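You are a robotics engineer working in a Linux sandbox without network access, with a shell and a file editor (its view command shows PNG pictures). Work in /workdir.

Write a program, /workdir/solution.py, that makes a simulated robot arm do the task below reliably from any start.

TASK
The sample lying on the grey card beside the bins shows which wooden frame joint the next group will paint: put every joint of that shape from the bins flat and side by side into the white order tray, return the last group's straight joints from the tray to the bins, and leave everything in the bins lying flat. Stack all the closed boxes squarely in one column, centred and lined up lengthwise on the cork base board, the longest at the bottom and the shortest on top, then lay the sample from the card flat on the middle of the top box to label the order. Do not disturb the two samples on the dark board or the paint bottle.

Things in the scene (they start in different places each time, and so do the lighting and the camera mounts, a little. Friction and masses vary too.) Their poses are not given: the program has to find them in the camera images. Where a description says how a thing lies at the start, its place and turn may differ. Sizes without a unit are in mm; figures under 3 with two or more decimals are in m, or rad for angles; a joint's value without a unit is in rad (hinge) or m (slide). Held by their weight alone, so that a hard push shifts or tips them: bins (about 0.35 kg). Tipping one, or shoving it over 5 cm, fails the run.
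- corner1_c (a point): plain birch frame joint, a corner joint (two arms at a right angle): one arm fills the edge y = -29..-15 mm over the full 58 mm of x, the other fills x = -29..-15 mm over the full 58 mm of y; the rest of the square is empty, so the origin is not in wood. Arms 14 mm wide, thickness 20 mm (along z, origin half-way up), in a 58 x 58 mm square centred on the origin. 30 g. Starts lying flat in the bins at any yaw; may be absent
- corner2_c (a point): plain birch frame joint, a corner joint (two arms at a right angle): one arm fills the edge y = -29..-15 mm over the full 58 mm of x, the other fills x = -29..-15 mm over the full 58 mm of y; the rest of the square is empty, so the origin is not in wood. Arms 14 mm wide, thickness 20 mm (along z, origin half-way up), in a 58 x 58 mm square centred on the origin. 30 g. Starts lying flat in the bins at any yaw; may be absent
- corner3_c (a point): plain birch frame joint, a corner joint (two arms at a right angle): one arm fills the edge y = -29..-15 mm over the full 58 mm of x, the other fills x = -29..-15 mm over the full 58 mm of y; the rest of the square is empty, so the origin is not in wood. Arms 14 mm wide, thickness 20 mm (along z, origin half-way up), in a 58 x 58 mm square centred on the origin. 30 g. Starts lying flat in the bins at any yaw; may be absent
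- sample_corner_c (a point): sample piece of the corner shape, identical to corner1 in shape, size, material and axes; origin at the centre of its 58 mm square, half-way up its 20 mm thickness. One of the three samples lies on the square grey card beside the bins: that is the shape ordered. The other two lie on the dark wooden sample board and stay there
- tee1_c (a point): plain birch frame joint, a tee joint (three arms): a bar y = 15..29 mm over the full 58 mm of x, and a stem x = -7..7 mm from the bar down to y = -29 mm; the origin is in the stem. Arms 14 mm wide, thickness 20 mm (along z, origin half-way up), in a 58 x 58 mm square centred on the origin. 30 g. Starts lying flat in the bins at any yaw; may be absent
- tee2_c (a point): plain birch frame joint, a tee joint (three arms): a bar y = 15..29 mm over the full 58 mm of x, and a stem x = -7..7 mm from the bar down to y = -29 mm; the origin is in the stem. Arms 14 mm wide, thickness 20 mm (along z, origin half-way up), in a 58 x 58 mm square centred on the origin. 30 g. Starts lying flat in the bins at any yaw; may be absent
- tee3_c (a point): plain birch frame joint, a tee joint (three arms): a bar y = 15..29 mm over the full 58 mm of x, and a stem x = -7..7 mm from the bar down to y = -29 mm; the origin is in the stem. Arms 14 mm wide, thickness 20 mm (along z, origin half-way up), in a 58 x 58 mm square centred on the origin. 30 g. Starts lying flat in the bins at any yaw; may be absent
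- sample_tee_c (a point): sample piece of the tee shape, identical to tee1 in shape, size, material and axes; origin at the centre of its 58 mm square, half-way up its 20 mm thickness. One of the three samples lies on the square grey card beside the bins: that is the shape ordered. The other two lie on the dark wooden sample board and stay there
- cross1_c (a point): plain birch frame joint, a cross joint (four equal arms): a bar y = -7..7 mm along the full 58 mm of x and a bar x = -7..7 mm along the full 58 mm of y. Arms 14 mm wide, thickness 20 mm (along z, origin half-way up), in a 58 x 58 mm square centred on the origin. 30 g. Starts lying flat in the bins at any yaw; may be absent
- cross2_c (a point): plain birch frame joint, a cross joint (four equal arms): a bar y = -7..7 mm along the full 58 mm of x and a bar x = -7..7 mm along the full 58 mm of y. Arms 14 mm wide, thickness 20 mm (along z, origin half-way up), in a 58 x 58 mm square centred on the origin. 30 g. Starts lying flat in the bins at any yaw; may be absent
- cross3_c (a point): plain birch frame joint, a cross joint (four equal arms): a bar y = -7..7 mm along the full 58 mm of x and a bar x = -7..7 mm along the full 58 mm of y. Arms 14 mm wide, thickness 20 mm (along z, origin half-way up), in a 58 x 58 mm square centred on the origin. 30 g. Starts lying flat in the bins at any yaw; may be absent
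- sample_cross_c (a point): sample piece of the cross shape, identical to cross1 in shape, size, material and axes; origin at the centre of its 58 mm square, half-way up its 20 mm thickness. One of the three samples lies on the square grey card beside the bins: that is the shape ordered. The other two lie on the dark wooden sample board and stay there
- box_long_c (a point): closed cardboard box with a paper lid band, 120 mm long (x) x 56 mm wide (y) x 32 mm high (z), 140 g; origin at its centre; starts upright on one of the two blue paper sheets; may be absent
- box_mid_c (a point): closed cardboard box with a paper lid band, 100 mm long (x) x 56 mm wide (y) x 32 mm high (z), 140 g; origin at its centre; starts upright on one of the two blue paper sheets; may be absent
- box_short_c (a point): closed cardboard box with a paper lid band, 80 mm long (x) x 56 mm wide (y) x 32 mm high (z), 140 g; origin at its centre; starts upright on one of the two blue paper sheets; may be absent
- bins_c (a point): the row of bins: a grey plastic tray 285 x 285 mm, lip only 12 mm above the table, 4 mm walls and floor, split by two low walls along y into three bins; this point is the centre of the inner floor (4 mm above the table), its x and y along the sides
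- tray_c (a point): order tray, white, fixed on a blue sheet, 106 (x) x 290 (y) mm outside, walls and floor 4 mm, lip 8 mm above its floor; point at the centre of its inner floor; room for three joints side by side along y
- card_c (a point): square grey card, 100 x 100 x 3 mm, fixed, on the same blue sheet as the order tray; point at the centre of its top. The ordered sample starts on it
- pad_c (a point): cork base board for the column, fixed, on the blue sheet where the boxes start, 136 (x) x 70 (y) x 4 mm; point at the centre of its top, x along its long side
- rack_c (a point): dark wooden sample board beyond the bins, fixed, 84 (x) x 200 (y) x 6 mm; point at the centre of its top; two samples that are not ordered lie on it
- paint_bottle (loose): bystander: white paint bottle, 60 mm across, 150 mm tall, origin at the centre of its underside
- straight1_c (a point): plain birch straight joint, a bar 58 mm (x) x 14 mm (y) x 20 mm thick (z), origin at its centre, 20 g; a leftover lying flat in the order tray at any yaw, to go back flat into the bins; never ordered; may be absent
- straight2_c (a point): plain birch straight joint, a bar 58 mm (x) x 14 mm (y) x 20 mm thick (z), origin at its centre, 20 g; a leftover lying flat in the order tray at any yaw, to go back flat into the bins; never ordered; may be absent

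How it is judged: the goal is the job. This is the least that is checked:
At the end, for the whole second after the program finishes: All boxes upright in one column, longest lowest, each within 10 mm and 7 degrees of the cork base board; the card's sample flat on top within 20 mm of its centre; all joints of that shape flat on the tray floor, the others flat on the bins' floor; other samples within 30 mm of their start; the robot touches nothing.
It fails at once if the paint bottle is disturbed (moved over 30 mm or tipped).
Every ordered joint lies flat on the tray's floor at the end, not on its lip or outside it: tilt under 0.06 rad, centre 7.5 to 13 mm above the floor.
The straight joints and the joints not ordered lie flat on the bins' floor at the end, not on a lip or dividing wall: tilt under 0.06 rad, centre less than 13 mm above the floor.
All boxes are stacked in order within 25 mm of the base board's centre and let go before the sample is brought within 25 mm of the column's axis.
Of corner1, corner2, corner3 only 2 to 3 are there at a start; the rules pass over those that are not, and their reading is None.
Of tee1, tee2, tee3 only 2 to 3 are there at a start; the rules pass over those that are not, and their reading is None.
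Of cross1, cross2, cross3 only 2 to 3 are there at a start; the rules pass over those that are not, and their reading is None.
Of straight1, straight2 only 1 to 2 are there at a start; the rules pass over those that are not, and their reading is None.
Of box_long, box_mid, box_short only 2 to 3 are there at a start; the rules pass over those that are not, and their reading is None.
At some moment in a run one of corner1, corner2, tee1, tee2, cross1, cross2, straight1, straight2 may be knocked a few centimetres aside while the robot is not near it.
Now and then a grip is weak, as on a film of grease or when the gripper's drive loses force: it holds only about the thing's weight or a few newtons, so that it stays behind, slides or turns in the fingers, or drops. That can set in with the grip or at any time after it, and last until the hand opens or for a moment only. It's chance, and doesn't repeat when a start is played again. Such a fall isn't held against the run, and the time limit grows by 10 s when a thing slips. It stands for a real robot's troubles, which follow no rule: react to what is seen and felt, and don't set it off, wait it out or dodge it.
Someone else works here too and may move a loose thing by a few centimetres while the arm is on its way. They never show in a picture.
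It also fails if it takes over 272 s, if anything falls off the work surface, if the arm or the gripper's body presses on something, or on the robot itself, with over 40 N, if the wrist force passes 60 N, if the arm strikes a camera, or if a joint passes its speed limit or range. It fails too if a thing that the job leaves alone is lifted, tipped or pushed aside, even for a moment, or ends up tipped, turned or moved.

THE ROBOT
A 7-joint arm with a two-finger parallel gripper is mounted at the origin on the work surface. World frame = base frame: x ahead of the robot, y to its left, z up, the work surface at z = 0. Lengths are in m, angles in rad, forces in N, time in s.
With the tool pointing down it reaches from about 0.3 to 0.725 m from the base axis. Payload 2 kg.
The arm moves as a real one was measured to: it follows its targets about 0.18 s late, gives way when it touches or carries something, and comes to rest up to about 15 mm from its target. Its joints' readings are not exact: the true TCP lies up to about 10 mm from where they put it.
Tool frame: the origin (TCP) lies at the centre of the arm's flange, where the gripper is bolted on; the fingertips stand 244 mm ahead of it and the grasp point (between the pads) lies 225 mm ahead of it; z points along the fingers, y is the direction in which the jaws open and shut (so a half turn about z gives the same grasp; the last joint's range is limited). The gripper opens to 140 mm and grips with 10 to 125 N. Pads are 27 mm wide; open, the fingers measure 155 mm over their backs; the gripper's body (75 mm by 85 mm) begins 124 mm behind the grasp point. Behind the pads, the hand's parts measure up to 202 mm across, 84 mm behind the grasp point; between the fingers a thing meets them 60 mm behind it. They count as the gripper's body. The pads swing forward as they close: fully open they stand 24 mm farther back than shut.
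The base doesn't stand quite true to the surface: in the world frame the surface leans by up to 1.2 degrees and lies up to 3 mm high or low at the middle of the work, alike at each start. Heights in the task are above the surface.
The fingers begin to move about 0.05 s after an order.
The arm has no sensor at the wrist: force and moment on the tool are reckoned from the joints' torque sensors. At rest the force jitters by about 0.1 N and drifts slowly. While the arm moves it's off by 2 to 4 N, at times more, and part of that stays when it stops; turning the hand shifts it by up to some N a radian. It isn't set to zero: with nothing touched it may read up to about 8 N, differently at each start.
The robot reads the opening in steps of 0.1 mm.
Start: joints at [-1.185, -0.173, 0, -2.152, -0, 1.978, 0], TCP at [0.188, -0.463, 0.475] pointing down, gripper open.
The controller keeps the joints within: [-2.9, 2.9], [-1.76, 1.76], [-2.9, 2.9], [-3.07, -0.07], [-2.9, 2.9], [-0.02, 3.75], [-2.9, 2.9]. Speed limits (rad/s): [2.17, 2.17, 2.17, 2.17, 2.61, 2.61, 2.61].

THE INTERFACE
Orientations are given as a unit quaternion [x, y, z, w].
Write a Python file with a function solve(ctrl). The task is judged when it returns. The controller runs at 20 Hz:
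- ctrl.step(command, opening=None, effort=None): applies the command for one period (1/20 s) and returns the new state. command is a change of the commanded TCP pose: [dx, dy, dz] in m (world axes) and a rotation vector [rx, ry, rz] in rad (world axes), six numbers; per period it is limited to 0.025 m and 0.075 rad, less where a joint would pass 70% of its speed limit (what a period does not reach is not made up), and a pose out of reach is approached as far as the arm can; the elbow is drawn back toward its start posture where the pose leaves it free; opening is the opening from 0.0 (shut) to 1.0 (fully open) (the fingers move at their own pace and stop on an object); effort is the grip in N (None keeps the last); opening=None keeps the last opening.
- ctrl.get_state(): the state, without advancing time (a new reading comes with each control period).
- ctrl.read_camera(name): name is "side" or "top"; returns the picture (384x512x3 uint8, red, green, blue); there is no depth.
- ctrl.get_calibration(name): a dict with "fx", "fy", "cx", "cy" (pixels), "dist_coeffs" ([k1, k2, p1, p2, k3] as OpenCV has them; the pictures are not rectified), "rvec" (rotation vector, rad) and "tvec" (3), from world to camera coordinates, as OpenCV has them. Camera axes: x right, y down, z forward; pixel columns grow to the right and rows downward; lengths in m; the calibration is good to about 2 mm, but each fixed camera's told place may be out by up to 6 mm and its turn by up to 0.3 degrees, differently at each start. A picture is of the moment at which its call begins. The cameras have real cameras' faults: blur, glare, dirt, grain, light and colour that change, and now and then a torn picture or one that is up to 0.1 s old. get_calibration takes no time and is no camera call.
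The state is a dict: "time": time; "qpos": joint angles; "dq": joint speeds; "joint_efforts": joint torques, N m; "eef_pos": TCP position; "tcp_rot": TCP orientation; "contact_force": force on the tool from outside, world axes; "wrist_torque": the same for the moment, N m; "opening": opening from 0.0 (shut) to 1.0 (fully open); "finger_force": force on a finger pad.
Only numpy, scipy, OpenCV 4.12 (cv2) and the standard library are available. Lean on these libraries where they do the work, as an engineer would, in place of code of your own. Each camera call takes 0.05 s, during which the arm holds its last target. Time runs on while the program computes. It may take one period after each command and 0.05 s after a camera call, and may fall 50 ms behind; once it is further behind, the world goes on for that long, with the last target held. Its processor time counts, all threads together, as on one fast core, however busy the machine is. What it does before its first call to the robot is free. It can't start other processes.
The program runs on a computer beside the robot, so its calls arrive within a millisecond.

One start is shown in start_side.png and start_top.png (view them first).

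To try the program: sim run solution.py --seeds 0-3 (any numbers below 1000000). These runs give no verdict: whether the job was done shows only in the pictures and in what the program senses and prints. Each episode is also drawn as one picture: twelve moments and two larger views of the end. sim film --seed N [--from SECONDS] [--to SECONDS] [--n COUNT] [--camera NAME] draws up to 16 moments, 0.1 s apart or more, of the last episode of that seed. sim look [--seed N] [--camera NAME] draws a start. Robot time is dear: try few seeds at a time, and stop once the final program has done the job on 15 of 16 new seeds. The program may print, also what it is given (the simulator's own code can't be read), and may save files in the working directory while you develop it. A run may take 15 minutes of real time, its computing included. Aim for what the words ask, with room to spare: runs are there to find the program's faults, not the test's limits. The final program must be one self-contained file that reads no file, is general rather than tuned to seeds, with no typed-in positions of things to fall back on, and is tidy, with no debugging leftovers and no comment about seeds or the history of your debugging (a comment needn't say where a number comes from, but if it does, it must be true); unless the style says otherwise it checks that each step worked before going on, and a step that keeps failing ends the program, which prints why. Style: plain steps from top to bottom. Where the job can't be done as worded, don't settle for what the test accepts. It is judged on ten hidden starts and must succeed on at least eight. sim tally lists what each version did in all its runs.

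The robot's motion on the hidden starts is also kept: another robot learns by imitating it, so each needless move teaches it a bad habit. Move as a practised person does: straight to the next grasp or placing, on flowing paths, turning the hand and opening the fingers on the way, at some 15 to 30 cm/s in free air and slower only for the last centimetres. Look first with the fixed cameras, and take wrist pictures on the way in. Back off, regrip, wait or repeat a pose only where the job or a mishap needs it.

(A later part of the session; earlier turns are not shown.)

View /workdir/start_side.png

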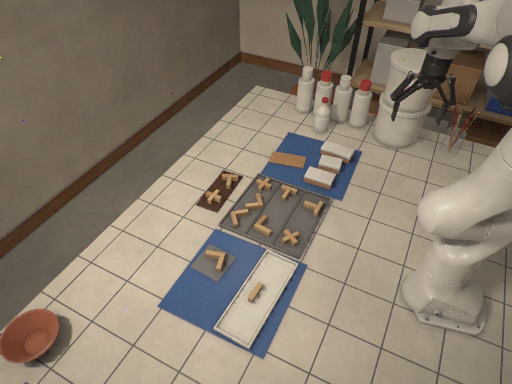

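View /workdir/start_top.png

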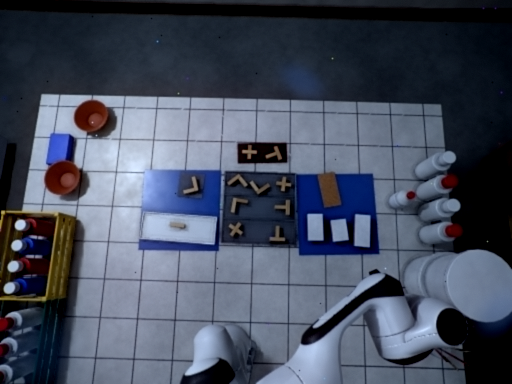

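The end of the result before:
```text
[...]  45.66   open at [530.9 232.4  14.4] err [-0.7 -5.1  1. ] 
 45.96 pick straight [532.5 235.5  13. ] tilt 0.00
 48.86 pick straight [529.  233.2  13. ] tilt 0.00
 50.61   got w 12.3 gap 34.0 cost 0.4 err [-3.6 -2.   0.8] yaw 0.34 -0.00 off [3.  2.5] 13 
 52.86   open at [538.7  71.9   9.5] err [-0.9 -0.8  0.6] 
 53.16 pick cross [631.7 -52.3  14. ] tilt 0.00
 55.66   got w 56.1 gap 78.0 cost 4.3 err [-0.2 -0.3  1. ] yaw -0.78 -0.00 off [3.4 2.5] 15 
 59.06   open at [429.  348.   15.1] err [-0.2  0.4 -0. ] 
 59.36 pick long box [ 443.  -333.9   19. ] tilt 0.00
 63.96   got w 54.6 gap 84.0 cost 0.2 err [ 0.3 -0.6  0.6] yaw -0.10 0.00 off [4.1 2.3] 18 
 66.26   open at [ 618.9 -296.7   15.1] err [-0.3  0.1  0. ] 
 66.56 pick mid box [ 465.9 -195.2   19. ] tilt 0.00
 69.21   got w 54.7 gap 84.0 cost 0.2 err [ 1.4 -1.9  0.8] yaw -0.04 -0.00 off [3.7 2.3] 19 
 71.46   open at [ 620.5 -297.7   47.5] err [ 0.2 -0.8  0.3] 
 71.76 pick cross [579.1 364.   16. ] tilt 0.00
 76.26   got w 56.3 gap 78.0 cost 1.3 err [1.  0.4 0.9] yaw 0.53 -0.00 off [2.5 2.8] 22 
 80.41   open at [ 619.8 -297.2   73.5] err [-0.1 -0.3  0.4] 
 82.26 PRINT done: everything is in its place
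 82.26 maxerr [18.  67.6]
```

```bash
cd /workdir && export OPENBLAS_NUM_THREADS=1 && python3 b6.py s12 9.7,414,96 16.2,412,88; cp o.png o1.png; python3 b6.py s19 15.1,452,151; cp o.png o2.png;  python3 b6.py s15 58,498,-172; python3 -c "
import cv2,numpy as np
cv2.imwrite('o.png',np.vstack([cv2.imread(f) for f in('o1.png','o2.png','o.png')]))"
```

View /workdir/o.png

```text
[7.1, 9.6, 14.1, 16.2, 20.9, 22.9, 27.7, 29.7, 32.7, 34.7, 37.7, 39.7, 42.7, 44.8, 47.8, 49.9, 52.9, 54.9, 57.9, 59.9, 62.9, 64.9]
9.7 tee True [411.98  88.21  38.15] tilt 0.43 {'side': 0.75, 'top': 0.75} 0.39 s
16.2 tee True [411.38  90.27  41.53] tilt 0.48 {'side': 0.75, 'top': 0.75} 0.36 s
[13.3, 15.1, 19.9, 22.0, 26.7]
15.1 straight True [433.82 160.56  25.21] tilt 0.11 {'side': 0.75, 'top': np.float64(0.8097630649514548)} 0.20 s
[5.8, 8.4, 29.4, 39.7, 55.6, 57.6, 63.6, 66.1, 72.6, 75.1, 88.0, 91.5, 94.9]
58.0 tee True [ 515.64 -178.18   27.07] tilt 0.41 {'side': np.float64(0.8023765897868511), 'top': 0.75} 0.81 s
```

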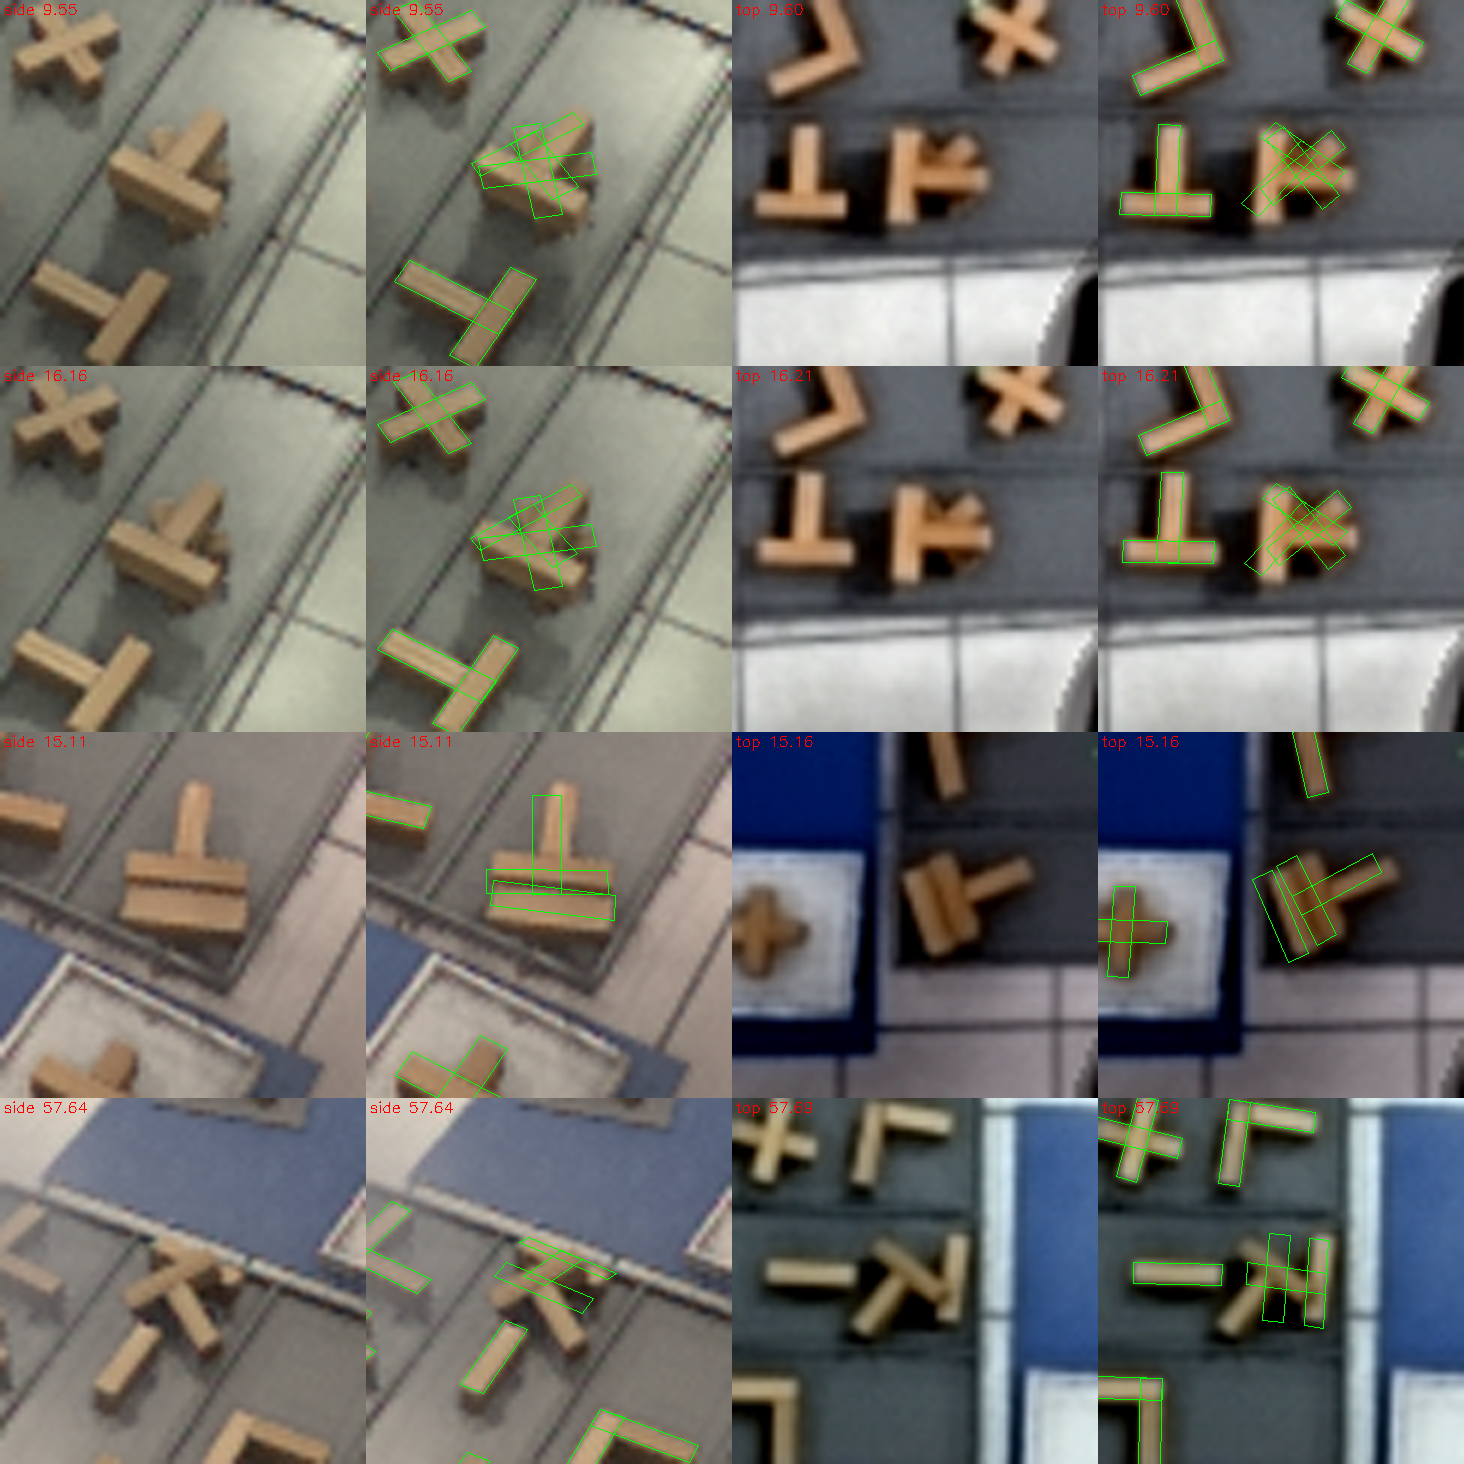

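```bash
cd /workdir && export OPENBLAS_NUM_THREADS=1 && cat > b7.py <<'EOF'
import pickle,glob,numpy as np,re,sys
n=0
for f in sorted(glob.glob('r/s*.pkl')) if len(sys.argv)<2 else ['r/s%s.pkl'%a for a in sys.argv[1:]]:
    L=pickle.load(open(f,'rb'))['log'];ev=open(f[:-3]+'txt').read().split('\n')
    t=np.array([l[0]['time'] for l in L]);ff=np.array([l[0]['finger_force'] for l in L]);gap=np.array([l[0]['opening']*140 for l in L])
    for i,e in enumerate(ev):
        if ' got w' in e:
            n+=1;t0=float(e.split()[0]);nx=next((x for x in ev[i+1:] if 'open at' in x or 'slipped' in x or 'INJECT' in x),None)
            if nx is None: continue
            t1=float(nx.split()[0]);m=(t>=t0-.01)&(t<t1)&(ff<15)
            if m.any(): print(f,'at %.1f'%t0,'w %.0f'%gap[t<=t0][-1],'onset %.2f'%(t[m][0]-t0),'for %.2f'%(t[m][-1]-t[m][0]),'ff %.1f'%np.median(ff[m][:5]),nx[7:45])
print(n,'grips')
EOF
python3 b7.py
```

```text
r/s10.pkl at 22.0 w 56 onset 0.15 for 0.90 ff 0.9 PRINT the cross slipped out of the fin
r/s11.pkl at 53.5 w 56 onset 0.15 for 0.95 ff 2.4 PRINT the cross slipped out of the fin
r/s13.pkl at 3.9 w 12 onset 0.15 for 0.90 ff 1.3 PRINT the straight slipped out of the 
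r/s13.pkl at 43.6 w 55 onset 0.15 for 0.95 ff 3.7 PRINT the short box slipped out of the
r/s15.pkl at 27.7 w 12 onset 0.15 for 0.90 ff 1.0 PRINT the straight slipped out of the 
r/s16.pkl at 57.6 w 56 onset 0.15 for 0.90 ff 1.0 PRINT the cross slipped out of the fin
r/s18.pkl at 29.3 w 18 onset 0.16 for 0.85 ff 1.5 PRINT the straight slipped out of the 
r/s18.pkl at 52.7 w 12 onset 1.00 for 0.10 ff 2.4   open at [627.1 -37.6  13.1] err [ 0.
r/s5.pkl at 34.8 w 55 onset 0.20 for 0.90 ff 3.8 PRINT the short box slipped out of the
r/s6.pkl at 14.5 w 56 onset 1.35 for 0.10 ff 3.1   open at err [-0.9  0.7 -3.9] [0.1 0.
r/s6.pkl at 27.9 w 55 onset 0.50 for 0.05 ff 12.3 PRINT the mid box slipped out of the f
166 grips
```

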